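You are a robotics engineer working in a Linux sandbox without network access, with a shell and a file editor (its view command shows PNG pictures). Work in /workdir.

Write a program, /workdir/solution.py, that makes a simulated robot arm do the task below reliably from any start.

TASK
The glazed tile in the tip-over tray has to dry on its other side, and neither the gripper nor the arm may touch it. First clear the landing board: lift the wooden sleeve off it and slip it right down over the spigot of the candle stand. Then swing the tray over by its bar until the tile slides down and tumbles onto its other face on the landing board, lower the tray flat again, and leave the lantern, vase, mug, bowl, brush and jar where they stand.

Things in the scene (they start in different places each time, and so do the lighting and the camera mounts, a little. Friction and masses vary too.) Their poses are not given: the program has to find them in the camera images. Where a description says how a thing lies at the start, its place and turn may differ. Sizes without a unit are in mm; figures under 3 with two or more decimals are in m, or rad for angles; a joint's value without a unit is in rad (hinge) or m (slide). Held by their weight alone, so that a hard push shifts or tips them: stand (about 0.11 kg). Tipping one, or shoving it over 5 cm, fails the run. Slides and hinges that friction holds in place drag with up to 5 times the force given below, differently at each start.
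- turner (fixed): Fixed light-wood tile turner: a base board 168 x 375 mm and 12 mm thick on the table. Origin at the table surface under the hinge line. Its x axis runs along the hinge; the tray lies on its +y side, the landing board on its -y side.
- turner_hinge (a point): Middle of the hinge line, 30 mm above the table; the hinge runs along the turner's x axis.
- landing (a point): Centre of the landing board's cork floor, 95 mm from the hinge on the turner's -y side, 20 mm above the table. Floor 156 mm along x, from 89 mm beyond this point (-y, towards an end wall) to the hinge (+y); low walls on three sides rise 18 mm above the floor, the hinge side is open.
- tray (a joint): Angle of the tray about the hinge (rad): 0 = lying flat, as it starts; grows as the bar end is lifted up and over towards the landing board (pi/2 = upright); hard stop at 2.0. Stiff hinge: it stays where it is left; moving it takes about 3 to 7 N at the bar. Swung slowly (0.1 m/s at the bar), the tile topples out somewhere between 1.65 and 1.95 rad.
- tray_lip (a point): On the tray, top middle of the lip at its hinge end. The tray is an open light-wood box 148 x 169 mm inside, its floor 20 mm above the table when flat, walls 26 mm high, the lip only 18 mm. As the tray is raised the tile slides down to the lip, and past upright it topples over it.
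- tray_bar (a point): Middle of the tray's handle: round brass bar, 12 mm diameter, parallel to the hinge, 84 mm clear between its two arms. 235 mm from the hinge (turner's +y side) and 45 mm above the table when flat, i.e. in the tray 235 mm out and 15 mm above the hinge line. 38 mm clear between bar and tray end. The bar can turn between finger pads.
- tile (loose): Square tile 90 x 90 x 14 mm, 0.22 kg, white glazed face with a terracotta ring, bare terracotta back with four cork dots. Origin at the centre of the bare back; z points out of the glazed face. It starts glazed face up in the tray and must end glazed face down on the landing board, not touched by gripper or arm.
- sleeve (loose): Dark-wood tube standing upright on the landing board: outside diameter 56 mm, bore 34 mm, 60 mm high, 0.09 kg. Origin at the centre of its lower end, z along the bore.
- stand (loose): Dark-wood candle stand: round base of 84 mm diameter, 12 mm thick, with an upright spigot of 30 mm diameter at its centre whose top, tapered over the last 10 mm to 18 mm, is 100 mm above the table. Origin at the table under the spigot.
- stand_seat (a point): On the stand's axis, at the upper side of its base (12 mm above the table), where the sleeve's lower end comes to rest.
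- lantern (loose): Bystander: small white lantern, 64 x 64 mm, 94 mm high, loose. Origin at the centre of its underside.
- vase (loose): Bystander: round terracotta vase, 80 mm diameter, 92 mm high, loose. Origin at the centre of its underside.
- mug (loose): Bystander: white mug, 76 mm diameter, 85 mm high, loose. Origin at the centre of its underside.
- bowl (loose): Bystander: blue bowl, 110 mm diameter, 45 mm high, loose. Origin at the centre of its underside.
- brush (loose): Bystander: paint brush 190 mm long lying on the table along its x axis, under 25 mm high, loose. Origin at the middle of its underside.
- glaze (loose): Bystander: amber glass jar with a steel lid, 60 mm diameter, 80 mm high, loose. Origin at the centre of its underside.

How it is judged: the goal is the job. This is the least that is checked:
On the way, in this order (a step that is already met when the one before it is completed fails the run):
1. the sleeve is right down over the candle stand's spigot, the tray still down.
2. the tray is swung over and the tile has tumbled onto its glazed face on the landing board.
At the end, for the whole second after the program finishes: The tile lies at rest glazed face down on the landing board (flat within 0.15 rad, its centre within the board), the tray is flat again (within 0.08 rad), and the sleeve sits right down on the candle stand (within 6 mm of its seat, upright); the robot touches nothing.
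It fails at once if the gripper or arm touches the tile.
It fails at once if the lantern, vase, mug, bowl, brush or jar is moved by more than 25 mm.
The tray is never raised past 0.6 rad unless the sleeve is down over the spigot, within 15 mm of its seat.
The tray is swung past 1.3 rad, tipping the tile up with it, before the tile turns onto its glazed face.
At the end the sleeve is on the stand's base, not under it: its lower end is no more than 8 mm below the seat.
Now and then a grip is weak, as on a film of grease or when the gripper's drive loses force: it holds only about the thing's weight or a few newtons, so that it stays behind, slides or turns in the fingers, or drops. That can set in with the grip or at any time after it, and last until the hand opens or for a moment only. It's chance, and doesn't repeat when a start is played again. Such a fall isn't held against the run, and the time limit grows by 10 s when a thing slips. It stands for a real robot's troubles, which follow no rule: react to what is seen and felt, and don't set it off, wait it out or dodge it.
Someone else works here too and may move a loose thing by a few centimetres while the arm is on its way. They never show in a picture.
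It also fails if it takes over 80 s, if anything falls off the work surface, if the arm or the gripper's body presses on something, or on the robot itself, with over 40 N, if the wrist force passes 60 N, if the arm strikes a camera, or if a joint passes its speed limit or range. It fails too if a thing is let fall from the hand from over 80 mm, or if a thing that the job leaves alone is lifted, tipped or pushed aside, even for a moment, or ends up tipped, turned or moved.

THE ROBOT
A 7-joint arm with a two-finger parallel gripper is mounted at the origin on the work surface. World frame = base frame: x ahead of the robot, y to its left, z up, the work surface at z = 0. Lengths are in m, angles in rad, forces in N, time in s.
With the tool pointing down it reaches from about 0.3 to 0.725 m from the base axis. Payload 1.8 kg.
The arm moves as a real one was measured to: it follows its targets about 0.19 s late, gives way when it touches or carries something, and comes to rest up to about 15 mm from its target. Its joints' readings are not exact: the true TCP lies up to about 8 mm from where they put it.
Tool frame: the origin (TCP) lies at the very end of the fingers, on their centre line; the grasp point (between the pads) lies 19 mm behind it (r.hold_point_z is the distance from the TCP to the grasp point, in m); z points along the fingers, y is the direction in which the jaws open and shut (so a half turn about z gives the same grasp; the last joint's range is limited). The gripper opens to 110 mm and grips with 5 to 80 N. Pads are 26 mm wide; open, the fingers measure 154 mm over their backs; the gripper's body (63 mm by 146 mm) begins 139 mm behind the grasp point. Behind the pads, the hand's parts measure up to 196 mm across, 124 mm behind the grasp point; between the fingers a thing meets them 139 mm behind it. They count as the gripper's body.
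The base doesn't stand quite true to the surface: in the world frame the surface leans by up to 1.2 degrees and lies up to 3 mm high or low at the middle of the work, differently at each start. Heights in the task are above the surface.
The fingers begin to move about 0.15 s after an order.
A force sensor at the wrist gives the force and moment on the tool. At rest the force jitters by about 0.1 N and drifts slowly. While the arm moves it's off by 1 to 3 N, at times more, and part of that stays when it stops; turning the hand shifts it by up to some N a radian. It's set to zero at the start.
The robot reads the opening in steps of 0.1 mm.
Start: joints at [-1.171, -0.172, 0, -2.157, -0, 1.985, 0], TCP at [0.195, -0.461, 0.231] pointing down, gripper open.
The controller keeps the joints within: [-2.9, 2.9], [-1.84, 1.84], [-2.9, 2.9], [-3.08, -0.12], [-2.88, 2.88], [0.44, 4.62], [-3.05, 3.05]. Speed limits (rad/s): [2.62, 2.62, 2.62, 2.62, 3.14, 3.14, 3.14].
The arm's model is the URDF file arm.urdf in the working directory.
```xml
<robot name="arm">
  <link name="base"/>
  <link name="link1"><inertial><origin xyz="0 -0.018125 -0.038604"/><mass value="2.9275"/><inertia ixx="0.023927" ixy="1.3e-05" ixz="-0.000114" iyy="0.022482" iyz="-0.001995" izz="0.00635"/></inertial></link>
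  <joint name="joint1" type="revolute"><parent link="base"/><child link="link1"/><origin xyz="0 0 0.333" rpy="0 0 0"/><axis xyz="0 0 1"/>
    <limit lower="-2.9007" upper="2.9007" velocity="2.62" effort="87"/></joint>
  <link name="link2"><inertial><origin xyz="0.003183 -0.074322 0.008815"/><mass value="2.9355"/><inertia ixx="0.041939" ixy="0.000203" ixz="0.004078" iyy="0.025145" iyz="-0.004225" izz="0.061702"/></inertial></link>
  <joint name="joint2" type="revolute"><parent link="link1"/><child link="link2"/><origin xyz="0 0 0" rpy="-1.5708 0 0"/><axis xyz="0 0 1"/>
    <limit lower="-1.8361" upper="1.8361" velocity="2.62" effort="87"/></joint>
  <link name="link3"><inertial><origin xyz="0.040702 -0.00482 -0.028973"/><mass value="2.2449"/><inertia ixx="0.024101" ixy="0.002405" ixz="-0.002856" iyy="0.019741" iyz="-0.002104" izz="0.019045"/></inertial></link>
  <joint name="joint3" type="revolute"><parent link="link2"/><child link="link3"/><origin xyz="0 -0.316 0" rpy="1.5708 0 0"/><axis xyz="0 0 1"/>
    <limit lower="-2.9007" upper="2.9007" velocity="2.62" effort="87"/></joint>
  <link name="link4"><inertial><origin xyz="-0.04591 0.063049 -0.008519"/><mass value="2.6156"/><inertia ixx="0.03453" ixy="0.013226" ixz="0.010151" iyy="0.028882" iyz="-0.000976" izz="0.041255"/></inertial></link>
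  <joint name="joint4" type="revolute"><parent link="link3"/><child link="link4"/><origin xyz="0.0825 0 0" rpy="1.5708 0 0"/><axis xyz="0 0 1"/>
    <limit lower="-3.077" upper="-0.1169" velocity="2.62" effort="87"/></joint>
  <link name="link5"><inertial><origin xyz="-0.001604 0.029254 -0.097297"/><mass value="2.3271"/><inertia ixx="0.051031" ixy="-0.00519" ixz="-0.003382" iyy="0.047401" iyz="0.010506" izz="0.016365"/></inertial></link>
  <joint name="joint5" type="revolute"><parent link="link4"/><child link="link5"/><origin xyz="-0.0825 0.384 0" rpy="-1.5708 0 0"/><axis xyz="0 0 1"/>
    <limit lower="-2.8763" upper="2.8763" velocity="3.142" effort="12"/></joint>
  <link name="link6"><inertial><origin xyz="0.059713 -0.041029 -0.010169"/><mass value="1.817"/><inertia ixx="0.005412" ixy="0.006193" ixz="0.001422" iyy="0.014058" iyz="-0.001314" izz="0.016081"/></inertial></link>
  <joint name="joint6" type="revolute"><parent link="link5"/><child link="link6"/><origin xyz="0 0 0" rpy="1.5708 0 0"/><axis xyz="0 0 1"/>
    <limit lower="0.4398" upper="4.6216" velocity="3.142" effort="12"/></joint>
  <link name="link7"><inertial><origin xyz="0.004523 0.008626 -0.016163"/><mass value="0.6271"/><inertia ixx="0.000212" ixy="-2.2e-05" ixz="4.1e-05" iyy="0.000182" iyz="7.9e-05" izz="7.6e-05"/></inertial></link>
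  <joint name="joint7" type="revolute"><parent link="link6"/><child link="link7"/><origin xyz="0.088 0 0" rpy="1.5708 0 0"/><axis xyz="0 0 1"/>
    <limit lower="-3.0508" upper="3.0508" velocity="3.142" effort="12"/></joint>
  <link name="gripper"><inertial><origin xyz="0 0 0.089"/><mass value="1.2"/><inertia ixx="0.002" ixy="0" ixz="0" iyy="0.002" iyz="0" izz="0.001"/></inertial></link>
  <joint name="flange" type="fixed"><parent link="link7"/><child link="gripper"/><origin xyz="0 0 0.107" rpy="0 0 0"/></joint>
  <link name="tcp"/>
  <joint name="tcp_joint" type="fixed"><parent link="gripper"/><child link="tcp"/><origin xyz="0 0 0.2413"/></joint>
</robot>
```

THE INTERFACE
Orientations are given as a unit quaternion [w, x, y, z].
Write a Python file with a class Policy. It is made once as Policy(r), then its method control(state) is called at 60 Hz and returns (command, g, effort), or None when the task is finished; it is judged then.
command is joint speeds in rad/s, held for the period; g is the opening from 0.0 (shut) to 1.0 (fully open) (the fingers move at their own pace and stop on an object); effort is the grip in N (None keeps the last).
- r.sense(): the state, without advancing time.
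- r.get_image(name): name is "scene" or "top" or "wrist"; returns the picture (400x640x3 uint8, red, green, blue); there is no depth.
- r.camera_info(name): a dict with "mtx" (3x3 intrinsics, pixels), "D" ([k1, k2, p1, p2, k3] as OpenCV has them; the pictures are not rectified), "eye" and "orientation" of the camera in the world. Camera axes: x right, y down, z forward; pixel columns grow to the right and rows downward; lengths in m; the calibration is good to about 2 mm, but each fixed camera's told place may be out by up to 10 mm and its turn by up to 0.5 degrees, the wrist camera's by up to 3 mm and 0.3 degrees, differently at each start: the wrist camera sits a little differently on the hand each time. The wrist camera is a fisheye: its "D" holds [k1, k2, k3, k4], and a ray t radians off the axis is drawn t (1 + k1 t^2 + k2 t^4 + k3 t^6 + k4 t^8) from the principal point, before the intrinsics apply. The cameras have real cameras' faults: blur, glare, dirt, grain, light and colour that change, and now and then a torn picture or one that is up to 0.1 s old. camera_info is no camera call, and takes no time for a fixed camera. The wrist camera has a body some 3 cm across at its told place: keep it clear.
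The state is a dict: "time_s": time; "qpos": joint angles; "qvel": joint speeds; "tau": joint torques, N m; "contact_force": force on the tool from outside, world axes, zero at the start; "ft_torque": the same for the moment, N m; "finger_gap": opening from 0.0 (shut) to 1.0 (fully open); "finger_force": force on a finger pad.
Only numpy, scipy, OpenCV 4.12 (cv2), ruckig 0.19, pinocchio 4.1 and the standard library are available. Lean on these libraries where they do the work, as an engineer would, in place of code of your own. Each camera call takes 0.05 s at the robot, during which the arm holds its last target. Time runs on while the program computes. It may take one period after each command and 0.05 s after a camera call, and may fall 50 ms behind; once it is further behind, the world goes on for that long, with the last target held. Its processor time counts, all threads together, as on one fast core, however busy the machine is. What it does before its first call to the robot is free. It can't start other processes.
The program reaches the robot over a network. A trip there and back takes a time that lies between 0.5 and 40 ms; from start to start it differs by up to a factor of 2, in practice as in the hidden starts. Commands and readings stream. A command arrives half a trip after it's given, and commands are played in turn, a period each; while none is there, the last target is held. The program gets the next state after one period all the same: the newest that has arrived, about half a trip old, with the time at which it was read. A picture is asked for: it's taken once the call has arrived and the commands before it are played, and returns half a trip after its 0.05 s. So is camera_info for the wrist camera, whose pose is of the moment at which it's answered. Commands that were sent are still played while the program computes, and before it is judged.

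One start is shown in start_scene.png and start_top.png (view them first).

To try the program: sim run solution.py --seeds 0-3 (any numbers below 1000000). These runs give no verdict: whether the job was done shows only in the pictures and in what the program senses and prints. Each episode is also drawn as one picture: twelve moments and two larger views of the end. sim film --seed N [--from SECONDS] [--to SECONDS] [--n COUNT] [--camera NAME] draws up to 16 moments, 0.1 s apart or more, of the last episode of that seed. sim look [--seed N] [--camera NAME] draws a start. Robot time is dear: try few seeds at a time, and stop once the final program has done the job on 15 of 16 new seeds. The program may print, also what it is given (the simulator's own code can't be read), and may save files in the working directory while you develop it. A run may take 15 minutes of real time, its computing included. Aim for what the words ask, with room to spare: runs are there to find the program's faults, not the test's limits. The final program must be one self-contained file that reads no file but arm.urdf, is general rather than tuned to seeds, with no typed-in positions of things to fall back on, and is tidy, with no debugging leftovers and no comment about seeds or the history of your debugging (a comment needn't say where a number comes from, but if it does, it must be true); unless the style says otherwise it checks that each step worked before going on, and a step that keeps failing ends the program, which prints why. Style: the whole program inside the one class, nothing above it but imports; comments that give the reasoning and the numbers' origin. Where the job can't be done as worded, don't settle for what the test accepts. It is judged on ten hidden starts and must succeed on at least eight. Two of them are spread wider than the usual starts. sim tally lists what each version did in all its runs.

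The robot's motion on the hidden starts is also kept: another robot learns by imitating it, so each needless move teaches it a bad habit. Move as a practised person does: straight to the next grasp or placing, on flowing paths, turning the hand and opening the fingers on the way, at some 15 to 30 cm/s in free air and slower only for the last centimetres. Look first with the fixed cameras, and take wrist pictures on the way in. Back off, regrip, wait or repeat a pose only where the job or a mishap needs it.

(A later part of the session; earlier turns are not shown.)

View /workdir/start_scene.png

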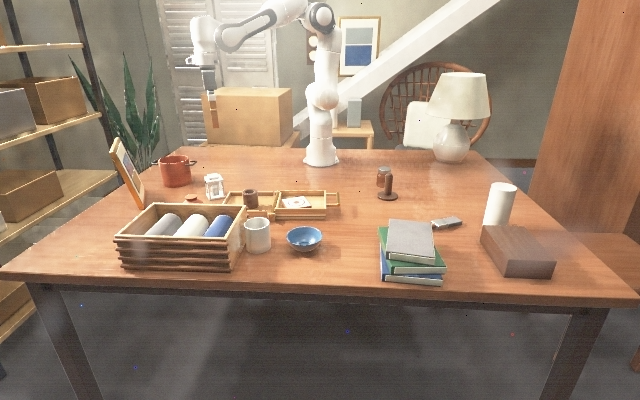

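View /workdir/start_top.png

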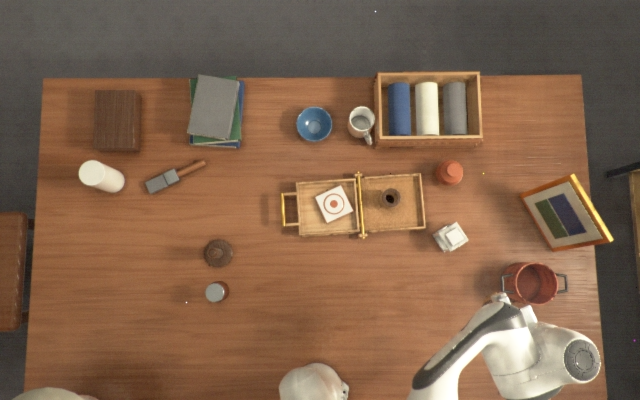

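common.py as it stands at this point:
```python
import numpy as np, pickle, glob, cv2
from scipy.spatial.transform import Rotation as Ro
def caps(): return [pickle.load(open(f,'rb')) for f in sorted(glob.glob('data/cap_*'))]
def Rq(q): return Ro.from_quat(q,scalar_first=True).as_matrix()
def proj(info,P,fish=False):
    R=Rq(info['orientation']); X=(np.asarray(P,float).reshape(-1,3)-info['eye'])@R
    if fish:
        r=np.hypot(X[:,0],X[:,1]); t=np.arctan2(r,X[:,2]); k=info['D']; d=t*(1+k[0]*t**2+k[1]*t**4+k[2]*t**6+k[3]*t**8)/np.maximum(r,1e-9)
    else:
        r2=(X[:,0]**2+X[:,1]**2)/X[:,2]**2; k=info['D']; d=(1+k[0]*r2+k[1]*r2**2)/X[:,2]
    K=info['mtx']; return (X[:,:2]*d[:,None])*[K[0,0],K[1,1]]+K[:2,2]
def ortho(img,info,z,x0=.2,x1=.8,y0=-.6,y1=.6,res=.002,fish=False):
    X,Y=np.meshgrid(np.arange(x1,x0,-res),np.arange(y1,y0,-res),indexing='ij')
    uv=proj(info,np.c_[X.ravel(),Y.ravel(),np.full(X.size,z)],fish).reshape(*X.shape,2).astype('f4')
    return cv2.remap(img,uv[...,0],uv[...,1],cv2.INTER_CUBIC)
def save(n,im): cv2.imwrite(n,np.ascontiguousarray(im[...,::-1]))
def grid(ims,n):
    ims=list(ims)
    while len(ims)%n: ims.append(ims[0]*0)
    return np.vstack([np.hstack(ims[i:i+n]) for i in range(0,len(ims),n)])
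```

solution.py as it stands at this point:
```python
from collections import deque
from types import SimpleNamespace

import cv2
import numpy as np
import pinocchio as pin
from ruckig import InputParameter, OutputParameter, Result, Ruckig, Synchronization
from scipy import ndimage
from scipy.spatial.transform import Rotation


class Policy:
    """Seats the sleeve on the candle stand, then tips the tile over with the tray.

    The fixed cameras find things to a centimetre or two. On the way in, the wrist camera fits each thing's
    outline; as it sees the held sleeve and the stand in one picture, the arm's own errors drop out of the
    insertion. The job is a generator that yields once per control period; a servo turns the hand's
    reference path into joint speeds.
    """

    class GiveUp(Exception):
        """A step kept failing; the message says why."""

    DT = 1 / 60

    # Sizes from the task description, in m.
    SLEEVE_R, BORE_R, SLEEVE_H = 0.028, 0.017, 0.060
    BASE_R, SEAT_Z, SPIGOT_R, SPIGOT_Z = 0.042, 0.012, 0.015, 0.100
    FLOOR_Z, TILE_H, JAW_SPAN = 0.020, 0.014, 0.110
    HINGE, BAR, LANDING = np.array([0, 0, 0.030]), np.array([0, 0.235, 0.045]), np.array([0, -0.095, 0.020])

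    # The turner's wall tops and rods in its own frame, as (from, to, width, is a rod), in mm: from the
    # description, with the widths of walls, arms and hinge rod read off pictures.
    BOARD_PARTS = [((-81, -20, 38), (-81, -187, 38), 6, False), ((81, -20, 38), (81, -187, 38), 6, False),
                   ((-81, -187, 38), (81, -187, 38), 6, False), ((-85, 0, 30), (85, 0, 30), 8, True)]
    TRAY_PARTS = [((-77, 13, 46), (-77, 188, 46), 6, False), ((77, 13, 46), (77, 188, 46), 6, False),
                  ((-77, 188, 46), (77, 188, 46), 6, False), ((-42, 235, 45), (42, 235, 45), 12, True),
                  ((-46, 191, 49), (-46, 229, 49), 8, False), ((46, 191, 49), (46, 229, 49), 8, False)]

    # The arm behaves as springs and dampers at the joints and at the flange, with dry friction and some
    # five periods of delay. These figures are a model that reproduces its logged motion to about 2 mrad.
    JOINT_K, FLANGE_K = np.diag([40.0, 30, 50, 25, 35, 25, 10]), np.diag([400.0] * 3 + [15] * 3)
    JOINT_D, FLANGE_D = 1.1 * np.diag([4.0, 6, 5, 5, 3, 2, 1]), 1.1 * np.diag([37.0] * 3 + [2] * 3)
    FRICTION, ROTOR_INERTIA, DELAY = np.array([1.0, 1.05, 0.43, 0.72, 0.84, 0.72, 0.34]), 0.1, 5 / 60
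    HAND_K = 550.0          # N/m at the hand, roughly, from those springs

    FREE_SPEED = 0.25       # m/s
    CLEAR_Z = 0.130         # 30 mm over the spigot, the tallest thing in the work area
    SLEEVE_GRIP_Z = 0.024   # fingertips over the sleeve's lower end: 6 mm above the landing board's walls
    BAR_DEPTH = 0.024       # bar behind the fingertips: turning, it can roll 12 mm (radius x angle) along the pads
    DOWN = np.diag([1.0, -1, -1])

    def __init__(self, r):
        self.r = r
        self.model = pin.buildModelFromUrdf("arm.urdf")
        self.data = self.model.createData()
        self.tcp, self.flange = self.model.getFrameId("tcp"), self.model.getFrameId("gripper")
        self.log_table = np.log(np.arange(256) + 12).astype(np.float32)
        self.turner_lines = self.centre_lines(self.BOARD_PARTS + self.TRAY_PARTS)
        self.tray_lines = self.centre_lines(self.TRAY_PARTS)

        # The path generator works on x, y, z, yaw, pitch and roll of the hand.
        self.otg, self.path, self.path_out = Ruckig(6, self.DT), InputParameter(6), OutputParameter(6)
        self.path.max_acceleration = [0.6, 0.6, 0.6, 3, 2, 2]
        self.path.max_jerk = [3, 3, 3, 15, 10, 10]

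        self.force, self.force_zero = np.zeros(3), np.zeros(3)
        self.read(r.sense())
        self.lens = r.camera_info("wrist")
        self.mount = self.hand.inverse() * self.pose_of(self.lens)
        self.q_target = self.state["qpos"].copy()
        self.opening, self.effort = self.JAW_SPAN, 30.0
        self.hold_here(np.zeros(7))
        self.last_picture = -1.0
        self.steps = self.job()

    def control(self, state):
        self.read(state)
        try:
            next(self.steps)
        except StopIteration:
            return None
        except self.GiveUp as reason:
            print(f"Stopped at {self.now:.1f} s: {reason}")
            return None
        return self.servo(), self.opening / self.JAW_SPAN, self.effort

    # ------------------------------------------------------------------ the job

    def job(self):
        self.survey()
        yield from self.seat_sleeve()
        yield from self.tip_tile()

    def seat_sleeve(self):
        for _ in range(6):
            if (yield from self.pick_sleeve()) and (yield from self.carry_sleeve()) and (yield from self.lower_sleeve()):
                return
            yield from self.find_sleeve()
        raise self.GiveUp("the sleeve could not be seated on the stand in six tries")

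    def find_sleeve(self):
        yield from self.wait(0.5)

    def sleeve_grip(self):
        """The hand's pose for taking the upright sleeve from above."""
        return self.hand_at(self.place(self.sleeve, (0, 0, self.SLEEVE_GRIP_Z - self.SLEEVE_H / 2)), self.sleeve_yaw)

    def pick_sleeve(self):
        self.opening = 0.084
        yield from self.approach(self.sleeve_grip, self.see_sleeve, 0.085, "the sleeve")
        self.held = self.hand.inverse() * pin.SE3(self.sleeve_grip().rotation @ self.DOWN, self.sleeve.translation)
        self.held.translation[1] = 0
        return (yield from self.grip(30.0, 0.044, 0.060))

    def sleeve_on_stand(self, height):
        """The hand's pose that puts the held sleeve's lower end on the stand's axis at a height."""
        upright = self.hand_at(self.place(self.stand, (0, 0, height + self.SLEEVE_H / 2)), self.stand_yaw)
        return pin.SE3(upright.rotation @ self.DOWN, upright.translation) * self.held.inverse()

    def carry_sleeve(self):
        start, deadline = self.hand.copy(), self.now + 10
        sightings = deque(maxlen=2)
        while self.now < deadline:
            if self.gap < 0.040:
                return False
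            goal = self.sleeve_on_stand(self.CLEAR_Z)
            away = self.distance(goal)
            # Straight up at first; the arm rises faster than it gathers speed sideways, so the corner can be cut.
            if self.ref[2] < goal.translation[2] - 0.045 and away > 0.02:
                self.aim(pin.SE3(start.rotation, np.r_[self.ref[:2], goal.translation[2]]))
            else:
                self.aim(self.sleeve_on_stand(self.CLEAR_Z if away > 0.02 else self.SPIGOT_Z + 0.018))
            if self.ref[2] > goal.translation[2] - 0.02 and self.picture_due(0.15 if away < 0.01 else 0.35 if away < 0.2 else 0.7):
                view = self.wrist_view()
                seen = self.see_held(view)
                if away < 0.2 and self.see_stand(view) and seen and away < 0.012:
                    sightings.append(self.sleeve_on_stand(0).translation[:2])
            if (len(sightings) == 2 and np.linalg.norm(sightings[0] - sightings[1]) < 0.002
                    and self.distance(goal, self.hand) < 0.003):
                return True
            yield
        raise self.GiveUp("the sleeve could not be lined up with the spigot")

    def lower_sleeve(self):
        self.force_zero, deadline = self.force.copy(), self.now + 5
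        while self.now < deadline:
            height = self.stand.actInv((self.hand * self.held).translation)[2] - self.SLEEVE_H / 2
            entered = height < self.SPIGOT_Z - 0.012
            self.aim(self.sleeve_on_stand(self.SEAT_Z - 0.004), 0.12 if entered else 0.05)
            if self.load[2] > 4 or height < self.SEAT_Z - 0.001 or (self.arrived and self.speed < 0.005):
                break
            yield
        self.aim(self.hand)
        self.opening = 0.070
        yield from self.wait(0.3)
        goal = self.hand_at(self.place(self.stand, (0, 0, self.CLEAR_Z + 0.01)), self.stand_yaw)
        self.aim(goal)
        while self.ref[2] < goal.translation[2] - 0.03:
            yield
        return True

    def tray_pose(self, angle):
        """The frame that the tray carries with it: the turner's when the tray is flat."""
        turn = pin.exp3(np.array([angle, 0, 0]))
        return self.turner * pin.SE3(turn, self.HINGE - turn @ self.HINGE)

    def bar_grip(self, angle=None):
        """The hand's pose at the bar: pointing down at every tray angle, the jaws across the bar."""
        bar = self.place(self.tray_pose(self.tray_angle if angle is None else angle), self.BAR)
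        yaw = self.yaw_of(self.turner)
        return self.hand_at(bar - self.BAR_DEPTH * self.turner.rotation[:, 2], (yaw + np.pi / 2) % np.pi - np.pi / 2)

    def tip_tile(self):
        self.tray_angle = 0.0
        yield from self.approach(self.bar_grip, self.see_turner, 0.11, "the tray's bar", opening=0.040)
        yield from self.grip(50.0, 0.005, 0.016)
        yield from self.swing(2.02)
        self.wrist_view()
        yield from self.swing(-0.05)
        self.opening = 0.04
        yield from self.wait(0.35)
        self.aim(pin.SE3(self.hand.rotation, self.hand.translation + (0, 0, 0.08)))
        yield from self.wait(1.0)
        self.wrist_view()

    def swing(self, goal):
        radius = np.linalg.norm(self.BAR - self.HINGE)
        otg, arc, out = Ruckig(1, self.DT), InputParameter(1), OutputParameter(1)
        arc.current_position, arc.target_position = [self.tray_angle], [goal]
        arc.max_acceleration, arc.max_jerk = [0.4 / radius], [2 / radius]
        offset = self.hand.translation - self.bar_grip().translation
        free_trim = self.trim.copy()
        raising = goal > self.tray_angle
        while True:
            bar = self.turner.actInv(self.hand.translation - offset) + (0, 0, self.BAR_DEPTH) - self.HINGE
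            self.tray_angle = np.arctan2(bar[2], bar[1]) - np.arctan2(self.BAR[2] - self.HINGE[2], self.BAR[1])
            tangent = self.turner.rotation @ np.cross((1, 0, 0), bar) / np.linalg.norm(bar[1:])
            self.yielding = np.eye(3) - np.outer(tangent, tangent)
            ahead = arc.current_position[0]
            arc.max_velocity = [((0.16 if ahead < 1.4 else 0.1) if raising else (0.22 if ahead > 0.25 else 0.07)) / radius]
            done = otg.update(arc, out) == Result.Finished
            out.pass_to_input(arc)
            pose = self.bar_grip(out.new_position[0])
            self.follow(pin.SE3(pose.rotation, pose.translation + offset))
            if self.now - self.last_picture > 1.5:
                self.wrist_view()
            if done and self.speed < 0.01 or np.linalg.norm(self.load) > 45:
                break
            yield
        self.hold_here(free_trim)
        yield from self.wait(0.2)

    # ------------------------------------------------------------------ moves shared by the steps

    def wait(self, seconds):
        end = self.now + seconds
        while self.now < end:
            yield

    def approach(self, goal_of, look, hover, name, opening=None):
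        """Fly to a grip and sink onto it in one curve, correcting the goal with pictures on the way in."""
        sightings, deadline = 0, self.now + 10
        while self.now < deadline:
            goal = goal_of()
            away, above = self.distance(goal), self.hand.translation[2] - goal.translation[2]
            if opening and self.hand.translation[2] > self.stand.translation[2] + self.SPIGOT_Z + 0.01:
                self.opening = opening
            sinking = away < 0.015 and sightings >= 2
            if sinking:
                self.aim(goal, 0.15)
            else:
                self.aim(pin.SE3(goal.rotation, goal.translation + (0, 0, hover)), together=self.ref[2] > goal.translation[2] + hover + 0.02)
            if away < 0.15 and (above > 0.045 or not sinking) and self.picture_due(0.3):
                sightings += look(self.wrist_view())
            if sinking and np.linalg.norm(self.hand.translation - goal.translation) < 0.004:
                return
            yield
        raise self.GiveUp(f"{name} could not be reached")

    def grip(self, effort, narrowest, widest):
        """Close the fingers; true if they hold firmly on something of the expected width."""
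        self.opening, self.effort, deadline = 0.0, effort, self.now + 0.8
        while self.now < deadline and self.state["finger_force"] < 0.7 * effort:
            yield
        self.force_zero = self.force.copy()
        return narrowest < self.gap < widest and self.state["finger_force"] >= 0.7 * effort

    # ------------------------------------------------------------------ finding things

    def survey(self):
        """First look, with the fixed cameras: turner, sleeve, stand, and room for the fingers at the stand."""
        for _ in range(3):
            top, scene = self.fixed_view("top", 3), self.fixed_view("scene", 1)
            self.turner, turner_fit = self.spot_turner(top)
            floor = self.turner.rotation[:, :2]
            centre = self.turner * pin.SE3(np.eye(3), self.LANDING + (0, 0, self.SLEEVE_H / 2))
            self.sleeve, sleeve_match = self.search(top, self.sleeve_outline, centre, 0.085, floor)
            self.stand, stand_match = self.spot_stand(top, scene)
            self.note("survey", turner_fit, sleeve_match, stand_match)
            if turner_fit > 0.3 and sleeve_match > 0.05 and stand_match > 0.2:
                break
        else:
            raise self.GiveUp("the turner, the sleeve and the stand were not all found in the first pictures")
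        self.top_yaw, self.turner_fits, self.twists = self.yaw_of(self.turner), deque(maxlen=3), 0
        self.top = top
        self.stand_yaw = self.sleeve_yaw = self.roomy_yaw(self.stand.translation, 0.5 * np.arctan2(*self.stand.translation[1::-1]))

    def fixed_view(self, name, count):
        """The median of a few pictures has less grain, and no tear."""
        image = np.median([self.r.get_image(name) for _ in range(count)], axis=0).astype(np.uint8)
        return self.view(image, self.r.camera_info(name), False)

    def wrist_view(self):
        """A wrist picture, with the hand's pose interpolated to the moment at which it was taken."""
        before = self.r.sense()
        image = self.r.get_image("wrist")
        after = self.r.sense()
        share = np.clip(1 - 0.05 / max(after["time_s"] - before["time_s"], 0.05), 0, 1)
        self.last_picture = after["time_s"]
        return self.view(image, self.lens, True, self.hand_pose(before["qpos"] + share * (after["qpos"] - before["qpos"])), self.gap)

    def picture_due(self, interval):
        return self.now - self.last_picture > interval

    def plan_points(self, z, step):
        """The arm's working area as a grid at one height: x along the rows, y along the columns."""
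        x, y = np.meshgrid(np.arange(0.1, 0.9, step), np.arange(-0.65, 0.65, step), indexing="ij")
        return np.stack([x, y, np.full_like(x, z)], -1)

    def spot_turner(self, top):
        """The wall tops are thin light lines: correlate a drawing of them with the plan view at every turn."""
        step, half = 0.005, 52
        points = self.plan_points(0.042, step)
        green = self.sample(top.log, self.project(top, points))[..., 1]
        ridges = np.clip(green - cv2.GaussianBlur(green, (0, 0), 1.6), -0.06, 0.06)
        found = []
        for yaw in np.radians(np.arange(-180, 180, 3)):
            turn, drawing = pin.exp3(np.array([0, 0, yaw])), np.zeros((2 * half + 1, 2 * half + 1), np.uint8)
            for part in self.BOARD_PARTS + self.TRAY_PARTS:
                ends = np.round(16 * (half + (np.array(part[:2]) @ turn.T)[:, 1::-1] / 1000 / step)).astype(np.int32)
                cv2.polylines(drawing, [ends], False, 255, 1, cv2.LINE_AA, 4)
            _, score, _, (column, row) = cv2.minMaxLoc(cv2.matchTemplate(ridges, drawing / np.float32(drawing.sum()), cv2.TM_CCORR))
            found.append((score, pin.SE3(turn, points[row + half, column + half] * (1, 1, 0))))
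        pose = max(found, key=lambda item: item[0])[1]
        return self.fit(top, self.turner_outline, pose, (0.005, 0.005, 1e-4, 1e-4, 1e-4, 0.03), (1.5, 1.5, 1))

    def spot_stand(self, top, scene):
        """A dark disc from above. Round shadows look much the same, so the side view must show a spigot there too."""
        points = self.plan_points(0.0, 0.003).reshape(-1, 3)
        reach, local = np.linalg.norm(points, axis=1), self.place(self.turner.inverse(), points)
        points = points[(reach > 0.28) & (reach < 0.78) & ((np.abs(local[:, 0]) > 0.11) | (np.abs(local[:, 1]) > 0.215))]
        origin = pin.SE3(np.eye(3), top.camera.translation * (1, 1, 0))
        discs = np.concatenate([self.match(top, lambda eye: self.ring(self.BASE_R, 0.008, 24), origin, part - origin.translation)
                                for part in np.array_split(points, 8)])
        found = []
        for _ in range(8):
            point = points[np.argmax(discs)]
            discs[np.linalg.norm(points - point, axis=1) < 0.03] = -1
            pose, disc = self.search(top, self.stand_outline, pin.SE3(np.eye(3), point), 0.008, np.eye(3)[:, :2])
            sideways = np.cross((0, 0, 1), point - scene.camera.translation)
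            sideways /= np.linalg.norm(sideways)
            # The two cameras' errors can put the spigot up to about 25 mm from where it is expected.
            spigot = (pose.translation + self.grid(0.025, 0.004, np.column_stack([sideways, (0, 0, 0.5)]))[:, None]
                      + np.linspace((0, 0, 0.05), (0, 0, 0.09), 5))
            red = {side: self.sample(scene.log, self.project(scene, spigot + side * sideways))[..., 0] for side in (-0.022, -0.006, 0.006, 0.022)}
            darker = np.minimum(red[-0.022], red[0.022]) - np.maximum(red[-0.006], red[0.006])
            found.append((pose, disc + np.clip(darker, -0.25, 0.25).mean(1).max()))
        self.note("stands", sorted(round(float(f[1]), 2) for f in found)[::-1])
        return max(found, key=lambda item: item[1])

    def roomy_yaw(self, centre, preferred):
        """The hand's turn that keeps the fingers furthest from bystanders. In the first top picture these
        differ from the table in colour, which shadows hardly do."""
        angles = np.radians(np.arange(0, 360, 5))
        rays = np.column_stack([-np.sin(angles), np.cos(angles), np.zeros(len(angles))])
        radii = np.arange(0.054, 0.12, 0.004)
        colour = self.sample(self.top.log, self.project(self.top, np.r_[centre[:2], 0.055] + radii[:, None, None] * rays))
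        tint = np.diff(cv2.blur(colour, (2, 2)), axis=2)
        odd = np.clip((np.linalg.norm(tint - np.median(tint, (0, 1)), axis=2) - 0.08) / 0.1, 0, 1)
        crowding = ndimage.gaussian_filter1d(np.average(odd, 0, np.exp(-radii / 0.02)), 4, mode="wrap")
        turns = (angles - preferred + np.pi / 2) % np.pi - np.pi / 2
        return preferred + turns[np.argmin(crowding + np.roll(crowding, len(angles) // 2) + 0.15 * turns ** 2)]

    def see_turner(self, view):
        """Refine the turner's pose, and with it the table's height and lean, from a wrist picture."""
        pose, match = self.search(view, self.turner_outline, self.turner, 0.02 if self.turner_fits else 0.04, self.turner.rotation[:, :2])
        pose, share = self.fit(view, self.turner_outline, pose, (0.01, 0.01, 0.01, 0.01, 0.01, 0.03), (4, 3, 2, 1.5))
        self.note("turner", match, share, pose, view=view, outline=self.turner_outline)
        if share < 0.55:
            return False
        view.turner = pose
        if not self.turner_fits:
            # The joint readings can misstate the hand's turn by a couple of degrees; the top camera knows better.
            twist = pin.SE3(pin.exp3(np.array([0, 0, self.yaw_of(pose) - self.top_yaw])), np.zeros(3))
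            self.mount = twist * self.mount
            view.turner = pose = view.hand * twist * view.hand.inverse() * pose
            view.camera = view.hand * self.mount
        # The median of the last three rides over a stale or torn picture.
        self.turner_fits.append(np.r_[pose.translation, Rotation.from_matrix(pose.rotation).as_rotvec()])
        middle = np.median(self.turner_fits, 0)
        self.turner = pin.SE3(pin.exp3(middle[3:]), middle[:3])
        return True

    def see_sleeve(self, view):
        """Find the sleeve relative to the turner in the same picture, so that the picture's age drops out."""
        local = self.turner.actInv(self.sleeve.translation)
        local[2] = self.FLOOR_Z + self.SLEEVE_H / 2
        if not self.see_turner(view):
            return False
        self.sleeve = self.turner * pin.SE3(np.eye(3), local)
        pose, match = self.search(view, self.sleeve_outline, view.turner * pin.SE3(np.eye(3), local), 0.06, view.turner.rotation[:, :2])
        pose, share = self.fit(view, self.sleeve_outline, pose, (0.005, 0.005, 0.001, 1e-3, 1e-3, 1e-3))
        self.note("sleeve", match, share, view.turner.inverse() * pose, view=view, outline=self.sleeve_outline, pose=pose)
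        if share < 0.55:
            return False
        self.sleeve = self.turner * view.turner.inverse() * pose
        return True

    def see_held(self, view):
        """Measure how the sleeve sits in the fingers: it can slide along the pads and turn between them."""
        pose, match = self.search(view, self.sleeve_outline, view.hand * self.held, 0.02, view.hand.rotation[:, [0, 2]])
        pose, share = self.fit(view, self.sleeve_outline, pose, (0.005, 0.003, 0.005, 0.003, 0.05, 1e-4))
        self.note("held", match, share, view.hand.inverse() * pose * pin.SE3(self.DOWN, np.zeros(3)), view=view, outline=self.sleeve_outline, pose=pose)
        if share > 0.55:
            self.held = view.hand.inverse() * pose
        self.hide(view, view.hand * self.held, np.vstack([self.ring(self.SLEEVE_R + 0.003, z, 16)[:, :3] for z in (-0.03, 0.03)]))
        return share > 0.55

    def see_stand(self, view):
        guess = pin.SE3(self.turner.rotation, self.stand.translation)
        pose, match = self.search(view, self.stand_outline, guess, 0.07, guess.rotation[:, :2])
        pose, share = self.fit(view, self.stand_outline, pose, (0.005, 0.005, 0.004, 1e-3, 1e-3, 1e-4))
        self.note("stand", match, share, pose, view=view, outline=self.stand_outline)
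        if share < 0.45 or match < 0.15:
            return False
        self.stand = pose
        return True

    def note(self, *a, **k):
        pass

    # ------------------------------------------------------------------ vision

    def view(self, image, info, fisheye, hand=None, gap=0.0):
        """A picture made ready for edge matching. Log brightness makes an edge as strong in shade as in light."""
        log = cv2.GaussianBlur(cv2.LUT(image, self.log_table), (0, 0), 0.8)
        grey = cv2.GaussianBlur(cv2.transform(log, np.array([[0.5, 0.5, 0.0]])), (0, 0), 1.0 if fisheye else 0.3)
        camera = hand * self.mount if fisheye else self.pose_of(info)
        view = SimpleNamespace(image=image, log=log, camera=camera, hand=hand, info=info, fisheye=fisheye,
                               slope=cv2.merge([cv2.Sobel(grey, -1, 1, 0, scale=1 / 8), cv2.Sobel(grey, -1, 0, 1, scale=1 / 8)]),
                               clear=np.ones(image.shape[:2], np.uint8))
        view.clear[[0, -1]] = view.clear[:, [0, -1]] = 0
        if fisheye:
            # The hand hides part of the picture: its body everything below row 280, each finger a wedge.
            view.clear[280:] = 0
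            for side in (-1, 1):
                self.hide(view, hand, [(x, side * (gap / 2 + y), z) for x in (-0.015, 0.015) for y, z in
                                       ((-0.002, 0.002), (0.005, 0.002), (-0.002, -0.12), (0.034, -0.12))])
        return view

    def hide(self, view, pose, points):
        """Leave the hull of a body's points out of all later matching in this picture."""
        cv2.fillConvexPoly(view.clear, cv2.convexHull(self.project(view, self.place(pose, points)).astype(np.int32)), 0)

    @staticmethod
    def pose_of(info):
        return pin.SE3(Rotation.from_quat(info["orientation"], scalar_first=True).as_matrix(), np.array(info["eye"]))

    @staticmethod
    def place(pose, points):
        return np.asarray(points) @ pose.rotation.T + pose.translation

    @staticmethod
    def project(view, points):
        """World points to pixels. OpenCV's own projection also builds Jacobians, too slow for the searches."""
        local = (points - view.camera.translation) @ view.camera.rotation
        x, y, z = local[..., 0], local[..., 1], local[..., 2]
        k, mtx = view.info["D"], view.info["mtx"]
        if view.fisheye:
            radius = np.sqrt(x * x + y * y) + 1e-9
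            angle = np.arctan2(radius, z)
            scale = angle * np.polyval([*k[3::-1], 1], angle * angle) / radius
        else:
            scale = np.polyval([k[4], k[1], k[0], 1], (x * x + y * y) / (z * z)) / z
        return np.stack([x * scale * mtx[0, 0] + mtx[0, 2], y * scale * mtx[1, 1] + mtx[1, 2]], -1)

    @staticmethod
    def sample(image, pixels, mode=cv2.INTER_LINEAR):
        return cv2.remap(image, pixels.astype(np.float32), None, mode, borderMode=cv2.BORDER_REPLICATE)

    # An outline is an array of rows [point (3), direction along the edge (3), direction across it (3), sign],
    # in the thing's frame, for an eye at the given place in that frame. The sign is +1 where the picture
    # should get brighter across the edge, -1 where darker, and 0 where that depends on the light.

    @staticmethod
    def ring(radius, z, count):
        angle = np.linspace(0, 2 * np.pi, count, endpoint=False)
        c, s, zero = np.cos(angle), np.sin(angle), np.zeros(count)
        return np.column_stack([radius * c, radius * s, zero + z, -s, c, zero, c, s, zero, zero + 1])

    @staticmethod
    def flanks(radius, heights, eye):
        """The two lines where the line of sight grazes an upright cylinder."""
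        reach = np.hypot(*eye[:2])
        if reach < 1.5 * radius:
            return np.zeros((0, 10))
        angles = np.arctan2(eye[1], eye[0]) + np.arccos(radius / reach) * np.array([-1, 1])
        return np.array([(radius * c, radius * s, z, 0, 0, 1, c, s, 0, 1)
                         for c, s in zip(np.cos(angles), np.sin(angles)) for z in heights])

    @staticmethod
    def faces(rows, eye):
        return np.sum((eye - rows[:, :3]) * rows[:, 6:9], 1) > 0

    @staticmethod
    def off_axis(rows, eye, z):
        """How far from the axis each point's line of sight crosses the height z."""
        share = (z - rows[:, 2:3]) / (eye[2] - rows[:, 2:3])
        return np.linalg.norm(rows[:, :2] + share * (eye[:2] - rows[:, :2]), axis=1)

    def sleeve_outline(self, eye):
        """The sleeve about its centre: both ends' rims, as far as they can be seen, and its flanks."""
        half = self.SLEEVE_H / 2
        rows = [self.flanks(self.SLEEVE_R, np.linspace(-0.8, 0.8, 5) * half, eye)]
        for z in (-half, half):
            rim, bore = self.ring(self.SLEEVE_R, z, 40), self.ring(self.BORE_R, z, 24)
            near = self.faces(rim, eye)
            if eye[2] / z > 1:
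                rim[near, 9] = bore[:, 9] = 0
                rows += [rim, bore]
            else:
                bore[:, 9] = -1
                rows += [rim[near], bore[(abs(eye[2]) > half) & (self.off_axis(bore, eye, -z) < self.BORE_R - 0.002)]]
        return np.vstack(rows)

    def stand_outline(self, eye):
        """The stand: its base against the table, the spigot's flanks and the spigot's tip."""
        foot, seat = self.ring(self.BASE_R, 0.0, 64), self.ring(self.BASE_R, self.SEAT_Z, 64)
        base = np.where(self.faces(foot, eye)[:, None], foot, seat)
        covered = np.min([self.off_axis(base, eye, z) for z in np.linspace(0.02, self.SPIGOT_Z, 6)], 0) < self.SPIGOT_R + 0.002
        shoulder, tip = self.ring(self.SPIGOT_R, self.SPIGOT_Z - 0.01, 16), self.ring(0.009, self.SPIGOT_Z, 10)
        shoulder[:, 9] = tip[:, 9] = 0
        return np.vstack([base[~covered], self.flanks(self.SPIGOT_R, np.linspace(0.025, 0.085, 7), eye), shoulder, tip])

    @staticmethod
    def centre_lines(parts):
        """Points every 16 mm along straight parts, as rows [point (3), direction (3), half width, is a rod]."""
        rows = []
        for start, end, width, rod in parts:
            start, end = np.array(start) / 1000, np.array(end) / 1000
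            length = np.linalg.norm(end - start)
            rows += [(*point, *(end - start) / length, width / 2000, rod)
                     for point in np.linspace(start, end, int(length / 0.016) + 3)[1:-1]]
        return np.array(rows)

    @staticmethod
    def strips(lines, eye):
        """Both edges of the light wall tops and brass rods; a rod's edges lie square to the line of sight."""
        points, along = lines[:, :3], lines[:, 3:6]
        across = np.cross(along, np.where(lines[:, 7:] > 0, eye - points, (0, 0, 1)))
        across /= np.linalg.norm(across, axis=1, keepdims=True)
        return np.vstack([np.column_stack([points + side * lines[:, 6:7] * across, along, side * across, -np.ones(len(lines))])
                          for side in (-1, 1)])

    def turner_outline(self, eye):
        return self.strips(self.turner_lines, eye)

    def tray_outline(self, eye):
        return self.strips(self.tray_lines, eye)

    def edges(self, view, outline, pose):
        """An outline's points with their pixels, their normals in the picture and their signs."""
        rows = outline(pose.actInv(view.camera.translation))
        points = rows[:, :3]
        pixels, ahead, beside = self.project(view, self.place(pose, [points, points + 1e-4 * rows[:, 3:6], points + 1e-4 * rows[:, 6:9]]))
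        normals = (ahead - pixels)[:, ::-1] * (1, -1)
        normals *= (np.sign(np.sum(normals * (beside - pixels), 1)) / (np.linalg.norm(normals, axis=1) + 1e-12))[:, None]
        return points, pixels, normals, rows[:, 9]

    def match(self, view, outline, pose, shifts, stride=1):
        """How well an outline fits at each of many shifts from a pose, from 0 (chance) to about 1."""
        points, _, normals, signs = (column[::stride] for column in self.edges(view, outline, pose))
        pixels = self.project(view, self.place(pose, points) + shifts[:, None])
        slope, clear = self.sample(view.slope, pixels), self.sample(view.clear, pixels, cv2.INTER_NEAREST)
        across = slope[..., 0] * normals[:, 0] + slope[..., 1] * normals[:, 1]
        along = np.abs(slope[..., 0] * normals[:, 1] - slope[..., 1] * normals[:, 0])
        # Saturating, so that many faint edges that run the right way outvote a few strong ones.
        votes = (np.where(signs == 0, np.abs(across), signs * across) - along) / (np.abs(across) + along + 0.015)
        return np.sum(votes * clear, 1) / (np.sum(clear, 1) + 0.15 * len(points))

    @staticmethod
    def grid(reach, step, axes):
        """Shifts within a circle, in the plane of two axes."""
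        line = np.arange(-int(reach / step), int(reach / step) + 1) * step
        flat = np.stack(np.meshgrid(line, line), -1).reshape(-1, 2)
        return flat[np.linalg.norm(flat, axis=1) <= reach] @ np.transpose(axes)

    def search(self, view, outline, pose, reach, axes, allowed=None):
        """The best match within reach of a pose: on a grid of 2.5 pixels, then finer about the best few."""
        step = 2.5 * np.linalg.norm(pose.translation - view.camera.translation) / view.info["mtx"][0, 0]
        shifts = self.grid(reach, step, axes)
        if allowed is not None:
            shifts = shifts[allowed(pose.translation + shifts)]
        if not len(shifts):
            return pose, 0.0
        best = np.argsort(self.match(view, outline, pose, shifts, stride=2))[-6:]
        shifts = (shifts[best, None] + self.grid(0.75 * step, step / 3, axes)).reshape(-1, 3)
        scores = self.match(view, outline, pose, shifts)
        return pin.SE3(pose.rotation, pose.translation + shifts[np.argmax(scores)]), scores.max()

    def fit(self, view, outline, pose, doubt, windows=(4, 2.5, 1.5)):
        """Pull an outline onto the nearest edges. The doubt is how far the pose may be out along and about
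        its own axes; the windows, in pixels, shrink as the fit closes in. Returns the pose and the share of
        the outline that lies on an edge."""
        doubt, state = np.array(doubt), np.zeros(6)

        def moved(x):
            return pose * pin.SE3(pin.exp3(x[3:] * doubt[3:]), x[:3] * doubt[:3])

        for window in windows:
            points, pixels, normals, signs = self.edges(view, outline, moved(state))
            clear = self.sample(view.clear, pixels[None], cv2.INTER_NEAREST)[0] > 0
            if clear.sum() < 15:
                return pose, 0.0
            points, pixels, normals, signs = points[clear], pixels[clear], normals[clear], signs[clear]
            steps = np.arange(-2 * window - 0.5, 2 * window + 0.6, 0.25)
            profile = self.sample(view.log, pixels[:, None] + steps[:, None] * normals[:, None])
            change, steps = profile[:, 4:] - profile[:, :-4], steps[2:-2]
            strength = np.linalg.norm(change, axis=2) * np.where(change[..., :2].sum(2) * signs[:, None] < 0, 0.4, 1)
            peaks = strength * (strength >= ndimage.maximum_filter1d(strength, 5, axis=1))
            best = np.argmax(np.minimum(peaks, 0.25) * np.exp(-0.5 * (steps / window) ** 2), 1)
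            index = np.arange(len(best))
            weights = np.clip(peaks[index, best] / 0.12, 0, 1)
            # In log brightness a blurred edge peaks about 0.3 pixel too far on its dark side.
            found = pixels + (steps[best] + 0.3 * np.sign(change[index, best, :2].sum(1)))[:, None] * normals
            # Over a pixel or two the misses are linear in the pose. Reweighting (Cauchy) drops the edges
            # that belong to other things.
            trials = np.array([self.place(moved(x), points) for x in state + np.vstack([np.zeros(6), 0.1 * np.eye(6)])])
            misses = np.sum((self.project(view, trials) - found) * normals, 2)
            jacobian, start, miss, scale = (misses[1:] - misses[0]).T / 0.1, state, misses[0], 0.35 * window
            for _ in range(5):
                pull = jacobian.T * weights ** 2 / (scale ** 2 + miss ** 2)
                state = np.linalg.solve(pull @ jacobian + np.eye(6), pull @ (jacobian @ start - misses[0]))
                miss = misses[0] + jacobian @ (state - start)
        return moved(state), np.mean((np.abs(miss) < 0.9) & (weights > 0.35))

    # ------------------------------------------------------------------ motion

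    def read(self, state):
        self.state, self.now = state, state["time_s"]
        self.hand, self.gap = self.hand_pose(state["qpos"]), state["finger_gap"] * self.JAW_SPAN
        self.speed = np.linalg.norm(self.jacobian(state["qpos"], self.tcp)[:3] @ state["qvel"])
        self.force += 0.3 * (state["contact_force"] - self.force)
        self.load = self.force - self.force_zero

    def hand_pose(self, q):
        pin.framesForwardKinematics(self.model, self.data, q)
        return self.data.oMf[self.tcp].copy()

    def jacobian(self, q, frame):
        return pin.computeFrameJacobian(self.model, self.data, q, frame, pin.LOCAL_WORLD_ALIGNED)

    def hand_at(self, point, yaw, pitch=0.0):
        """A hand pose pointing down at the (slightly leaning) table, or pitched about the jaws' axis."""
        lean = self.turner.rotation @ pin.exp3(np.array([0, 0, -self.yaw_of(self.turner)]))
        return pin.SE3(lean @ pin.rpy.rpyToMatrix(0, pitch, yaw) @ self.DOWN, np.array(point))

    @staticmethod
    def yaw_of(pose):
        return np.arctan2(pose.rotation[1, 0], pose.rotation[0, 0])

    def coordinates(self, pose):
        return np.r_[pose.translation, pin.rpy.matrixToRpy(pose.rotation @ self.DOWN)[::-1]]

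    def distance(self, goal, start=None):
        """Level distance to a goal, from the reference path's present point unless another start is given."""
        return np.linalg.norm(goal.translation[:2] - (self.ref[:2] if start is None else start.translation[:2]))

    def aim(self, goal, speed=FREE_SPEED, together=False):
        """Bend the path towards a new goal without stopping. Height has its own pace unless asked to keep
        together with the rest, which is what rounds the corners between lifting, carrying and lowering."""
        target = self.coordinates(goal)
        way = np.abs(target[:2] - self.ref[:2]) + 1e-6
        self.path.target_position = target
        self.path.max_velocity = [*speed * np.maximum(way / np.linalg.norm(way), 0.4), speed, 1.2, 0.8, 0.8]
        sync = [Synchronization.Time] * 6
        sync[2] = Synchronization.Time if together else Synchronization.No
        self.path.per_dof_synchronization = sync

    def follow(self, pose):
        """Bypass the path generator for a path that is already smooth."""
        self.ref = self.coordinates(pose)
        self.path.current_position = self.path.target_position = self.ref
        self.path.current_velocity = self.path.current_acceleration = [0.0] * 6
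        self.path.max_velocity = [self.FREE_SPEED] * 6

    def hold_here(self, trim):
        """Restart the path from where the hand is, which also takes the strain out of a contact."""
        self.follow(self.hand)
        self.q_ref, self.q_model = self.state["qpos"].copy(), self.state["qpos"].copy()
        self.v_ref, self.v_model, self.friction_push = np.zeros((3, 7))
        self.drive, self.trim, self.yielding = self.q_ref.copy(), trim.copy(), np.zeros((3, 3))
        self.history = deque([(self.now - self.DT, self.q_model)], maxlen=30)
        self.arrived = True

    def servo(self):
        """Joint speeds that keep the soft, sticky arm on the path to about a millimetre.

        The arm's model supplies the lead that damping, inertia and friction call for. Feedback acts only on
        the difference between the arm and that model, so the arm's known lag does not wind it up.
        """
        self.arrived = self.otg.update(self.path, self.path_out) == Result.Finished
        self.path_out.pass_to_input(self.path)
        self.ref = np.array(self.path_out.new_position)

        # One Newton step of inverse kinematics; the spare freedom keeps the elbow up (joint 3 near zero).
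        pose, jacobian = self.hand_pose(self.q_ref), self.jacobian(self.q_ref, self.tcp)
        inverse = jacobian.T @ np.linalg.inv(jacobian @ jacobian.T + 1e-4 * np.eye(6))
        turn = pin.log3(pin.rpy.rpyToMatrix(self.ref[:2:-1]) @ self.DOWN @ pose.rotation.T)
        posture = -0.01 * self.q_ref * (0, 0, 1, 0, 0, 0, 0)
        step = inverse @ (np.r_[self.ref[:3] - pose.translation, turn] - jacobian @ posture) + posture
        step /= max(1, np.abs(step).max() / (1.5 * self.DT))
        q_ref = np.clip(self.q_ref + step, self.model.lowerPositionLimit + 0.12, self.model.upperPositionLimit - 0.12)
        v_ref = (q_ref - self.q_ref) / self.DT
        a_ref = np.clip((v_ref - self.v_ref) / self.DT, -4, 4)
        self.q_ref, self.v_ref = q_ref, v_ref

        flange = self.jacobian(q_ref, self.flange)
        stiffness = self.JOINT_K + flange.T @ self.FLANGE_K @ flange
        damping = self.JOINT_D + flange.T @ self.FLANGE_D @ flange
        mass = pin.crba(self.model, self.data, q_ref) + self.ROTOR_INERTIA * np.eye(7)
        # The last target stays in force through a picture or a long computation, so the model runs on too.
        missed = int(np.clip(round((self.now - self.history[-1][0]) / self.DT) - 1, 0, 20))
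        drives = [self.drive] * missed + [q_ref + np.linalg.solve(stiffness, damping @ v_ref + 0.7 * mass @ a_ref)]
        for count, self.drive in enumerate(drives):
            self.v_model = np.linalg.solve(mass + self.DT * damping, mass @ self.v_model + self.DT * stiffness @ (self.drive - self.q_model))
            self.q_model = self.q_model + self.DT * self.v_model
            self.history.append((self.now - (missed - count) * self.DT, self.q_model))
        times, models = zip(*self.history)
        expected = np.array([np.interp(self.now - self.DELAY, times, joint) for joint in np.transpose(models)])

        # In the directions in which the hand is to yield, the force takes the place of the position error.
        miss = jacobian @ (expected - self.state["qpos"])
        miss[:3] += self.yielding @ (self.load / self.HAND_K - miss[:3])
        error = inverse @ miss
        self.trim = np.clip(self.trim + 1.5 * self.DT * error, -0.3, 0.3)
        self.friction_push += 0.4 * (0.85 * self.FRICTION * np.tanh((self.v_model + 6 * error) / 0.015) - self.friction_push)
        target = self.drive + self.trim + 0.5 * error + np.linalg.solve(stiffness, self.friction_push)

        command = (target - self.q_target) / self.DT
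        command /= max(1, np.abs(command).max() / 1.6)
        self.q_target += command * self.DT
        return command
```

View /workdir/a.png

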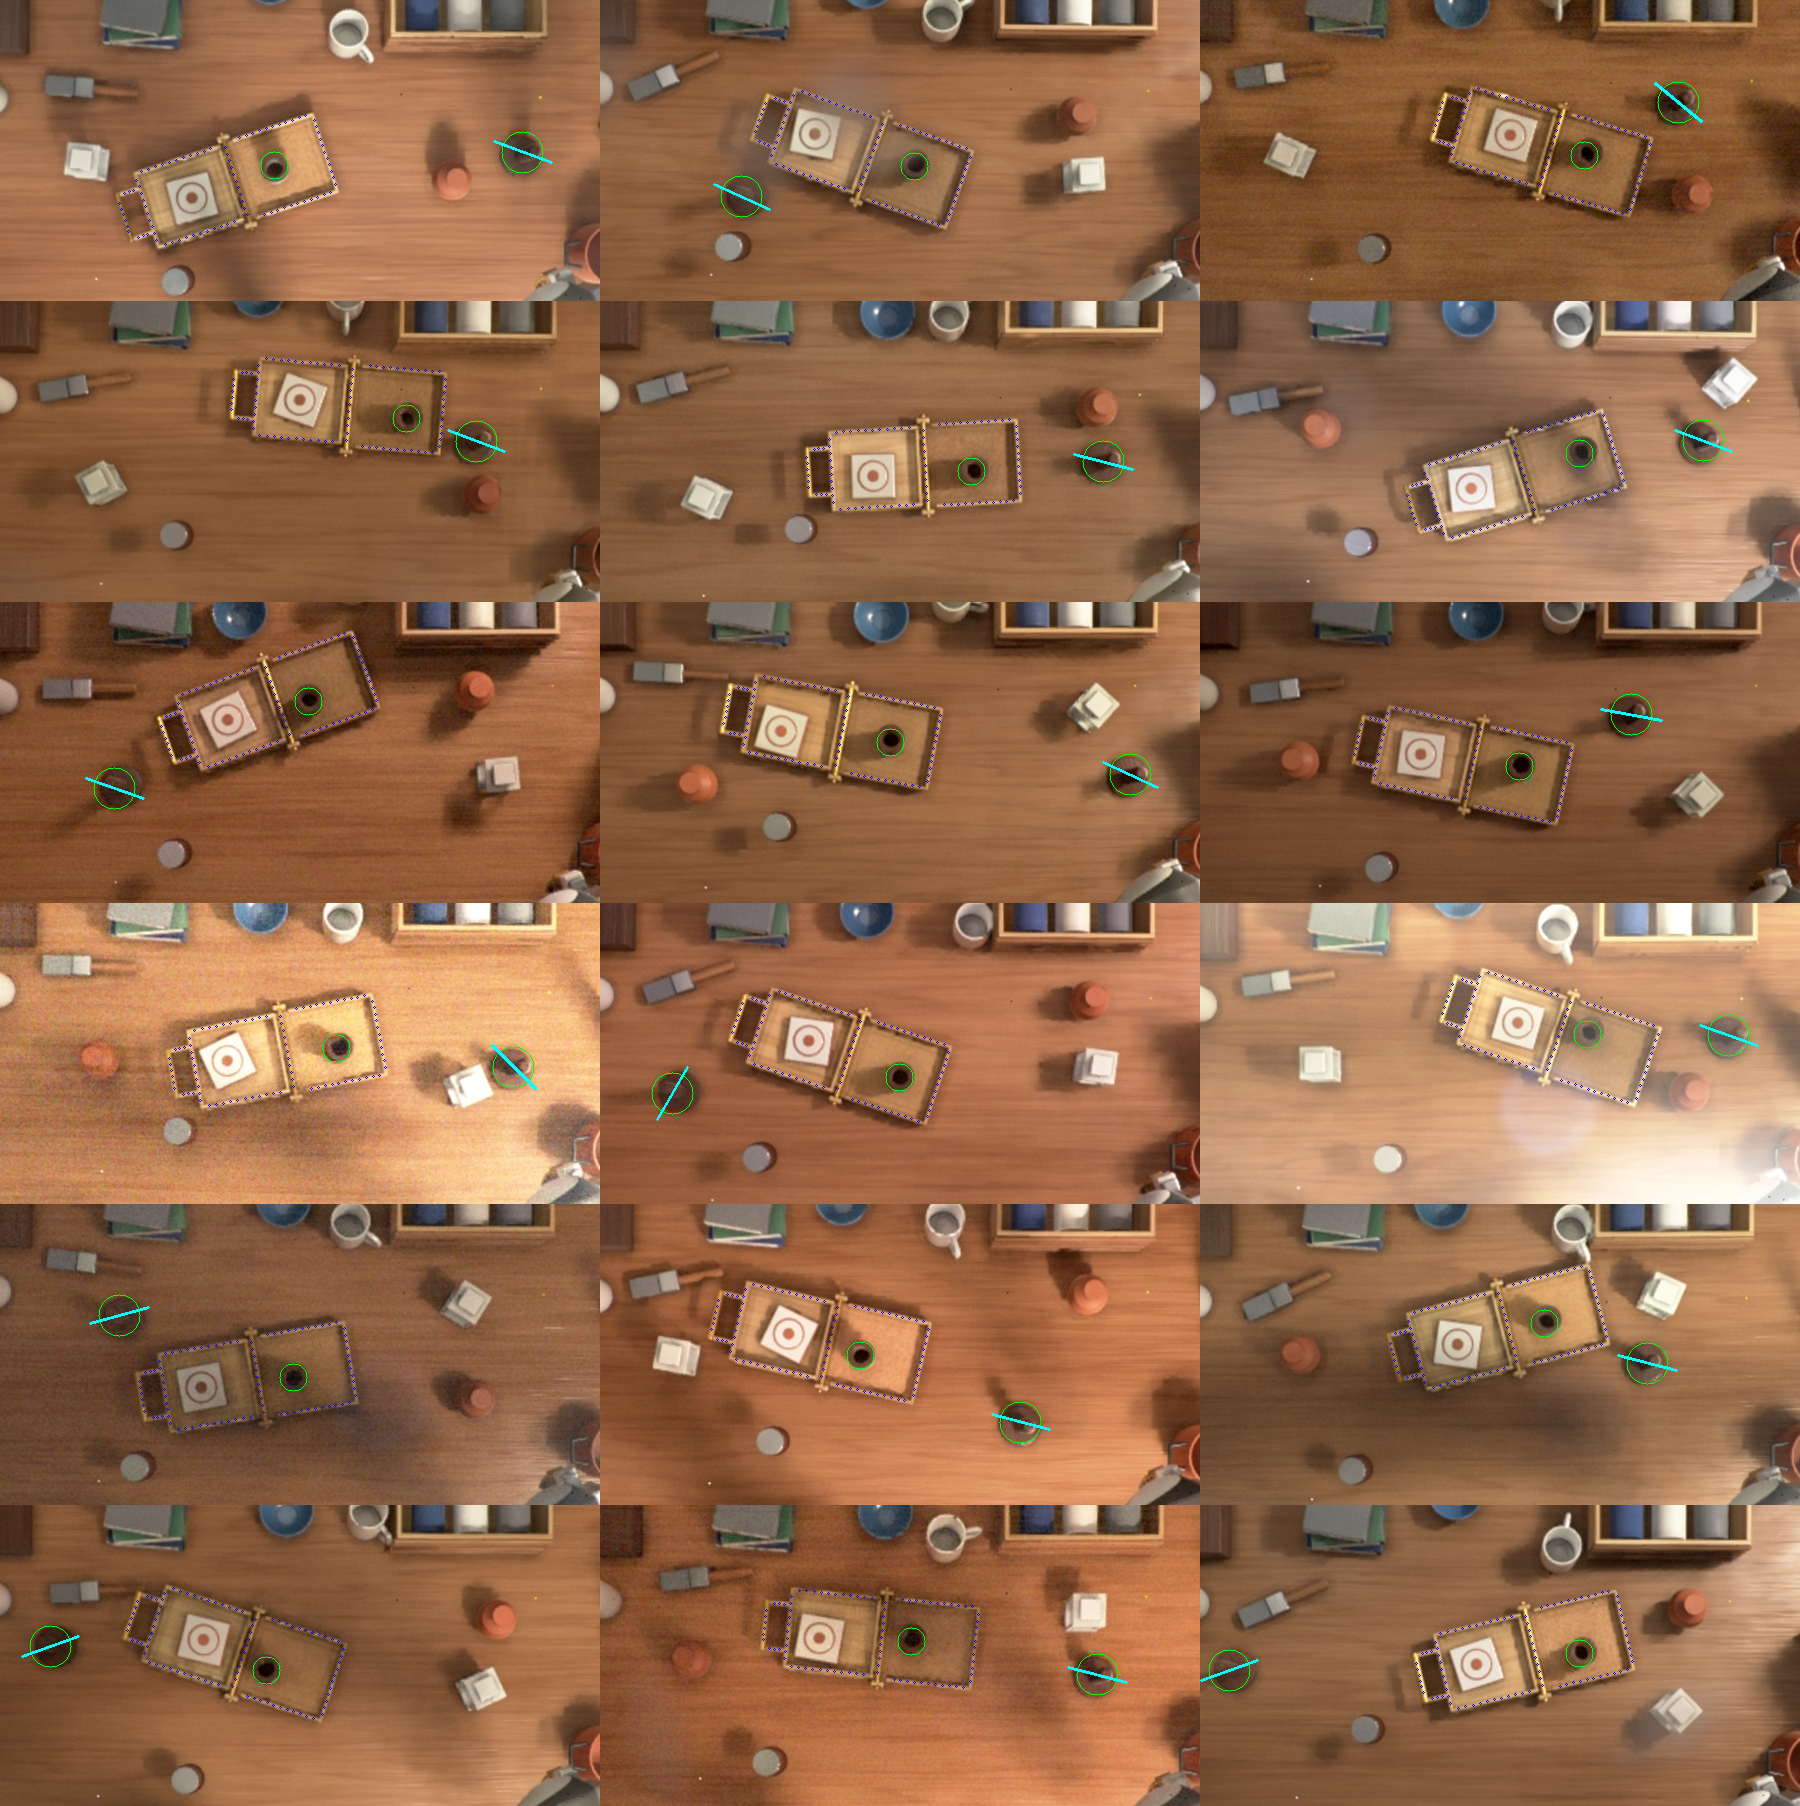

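```bash
cd /workdir; cat > wrap.py <<'E'


import pickle, time, sys
Base = Policy
class Policy(Base):
    def __init__(s, r):
        s.fh = None; s.phase=''
        super().__init__(r)
    def put(s, *a):
        if s.fh: pickle.dump(a, s.fh); s.fh.flush()
    def survey(s):
        try: super().survey()
        finally:
            name='runs/%s_%d.pkl' % (TAG, time.time_ns()); s.fh = open(name, 'wb'); print(name)
        s.put('top', s.now, s.top.image, s.top.info)
    def note(s, *a, view=None, outline=None, pose=None):
        f = lambda x: (np.r_[x.translation*1e3, np.degrees(pin.log3(x.rotation))].round(1).tolist() if isinstance(x, pin.SE3) else x if isinstance(x,(str,list)) else round(float(x), 3))
        s.put('note', s.now, [f(x) for x in a], None if view is None else (outline.__name__, (pose or a[-1]).homogeneous))
    def wrist_view(s):
        b = s.r.sense(); v = super().wrist_view()
        s.put('pic', s.now, v.image, s.lens, v.hand.homogeneous, s.mount.homogeneous, s.gap, b, s.r.sense()); return v
    def control(s, st):
        o = super().control(st)
        g = s.steps; n=[]
        while g is not None and hasattr(g,'gi_code'): n.append(g.gi_code.co_name); g = g.gi_yieldfrom
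        s.put('st', s.now, dict(st, ref=s.ref, tcp=s.coordinates(s.hand), load=s.load, trim=s.trim, cmd=None if o is None else o[0], ph='/'.join(n[1:]), ang=getattr(s,'tray_angle',0), speed=s.speed))
        return o
E
cat > go.sh <<'E'
#!/bin/bash
# go.sh tag seeds [extra]
mkdir -p runs; (cat solution.py wrap.py; echo "TAG='$1'"; [ -n "$3" ] && cat $3) > dev.py; sim run dev.py --seeds $2
E
chmod +x go.sh
cat > rep.py <<'E'
from common import *
import sys
np.set_printoptions(precision=1,suppress=True,linewidth=220)
def load(f):
    o=[];h=open(f,'rb')
    try:
        while 1:o.append(pickle.load(h))
    except Exception: return o
if __name__=='__main__':
  L=load(sys.argv[1]); n=int(sys.argv[2]) if len(sys.argv)>2 else 0; t0,t1=map(float,sys.argv[3:5]) if len(sys.argv)>3 else (0,999);k=0;ph=None
  for r in L:
    if not t0<=r[1]<=t1: continue
    if r[0]=='note': print('   %.2f'%r[1],*r[2])
    if r[0]=='st':
        l=r[2];k+=1
        if l['ph']!=ph or n and k%n==0: print('%.2f'%r[1],l['ph'] if l['ph']!=ph else '',l['tcp'][:3]*1e3,(l['tcp']-l['ref'])*1e3,'F',l['load'],'g %.1f %.0f'%(l['finger_gap']*110,l['finger_force']),'a %.3f v %.0f'%(l['ang'],l['speed']*1e3))
        ph=l['ph']
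E
./go.sh a 0-1
```

```text
seed 0: ran (22.62 s, 0.26 s of it while the program computed)
  peaks (forces smoothed over 0.04 s; joint_speed as a share of its limit): {'wrist_N': 19.7, 'joint_speed': 0.25}
  printed:
    runs/a_1799218507613004577.pkl
seed 1: ran (26.21 s, 0.26 s of it while the program computed)
  peaks (forces smoothed over 0.04 s; joint_speed as a share of its limit): {'wrist_N': 25.02, 'joint_speed': 0.36}
  printed:
    runs/a_1799218507426157633.pkl
seed 0 drawn, picture: /workdir/pics/film_23_0.png
seed 1 drawn, picture: /workdir/pics/film_23_1.png
2 run
```

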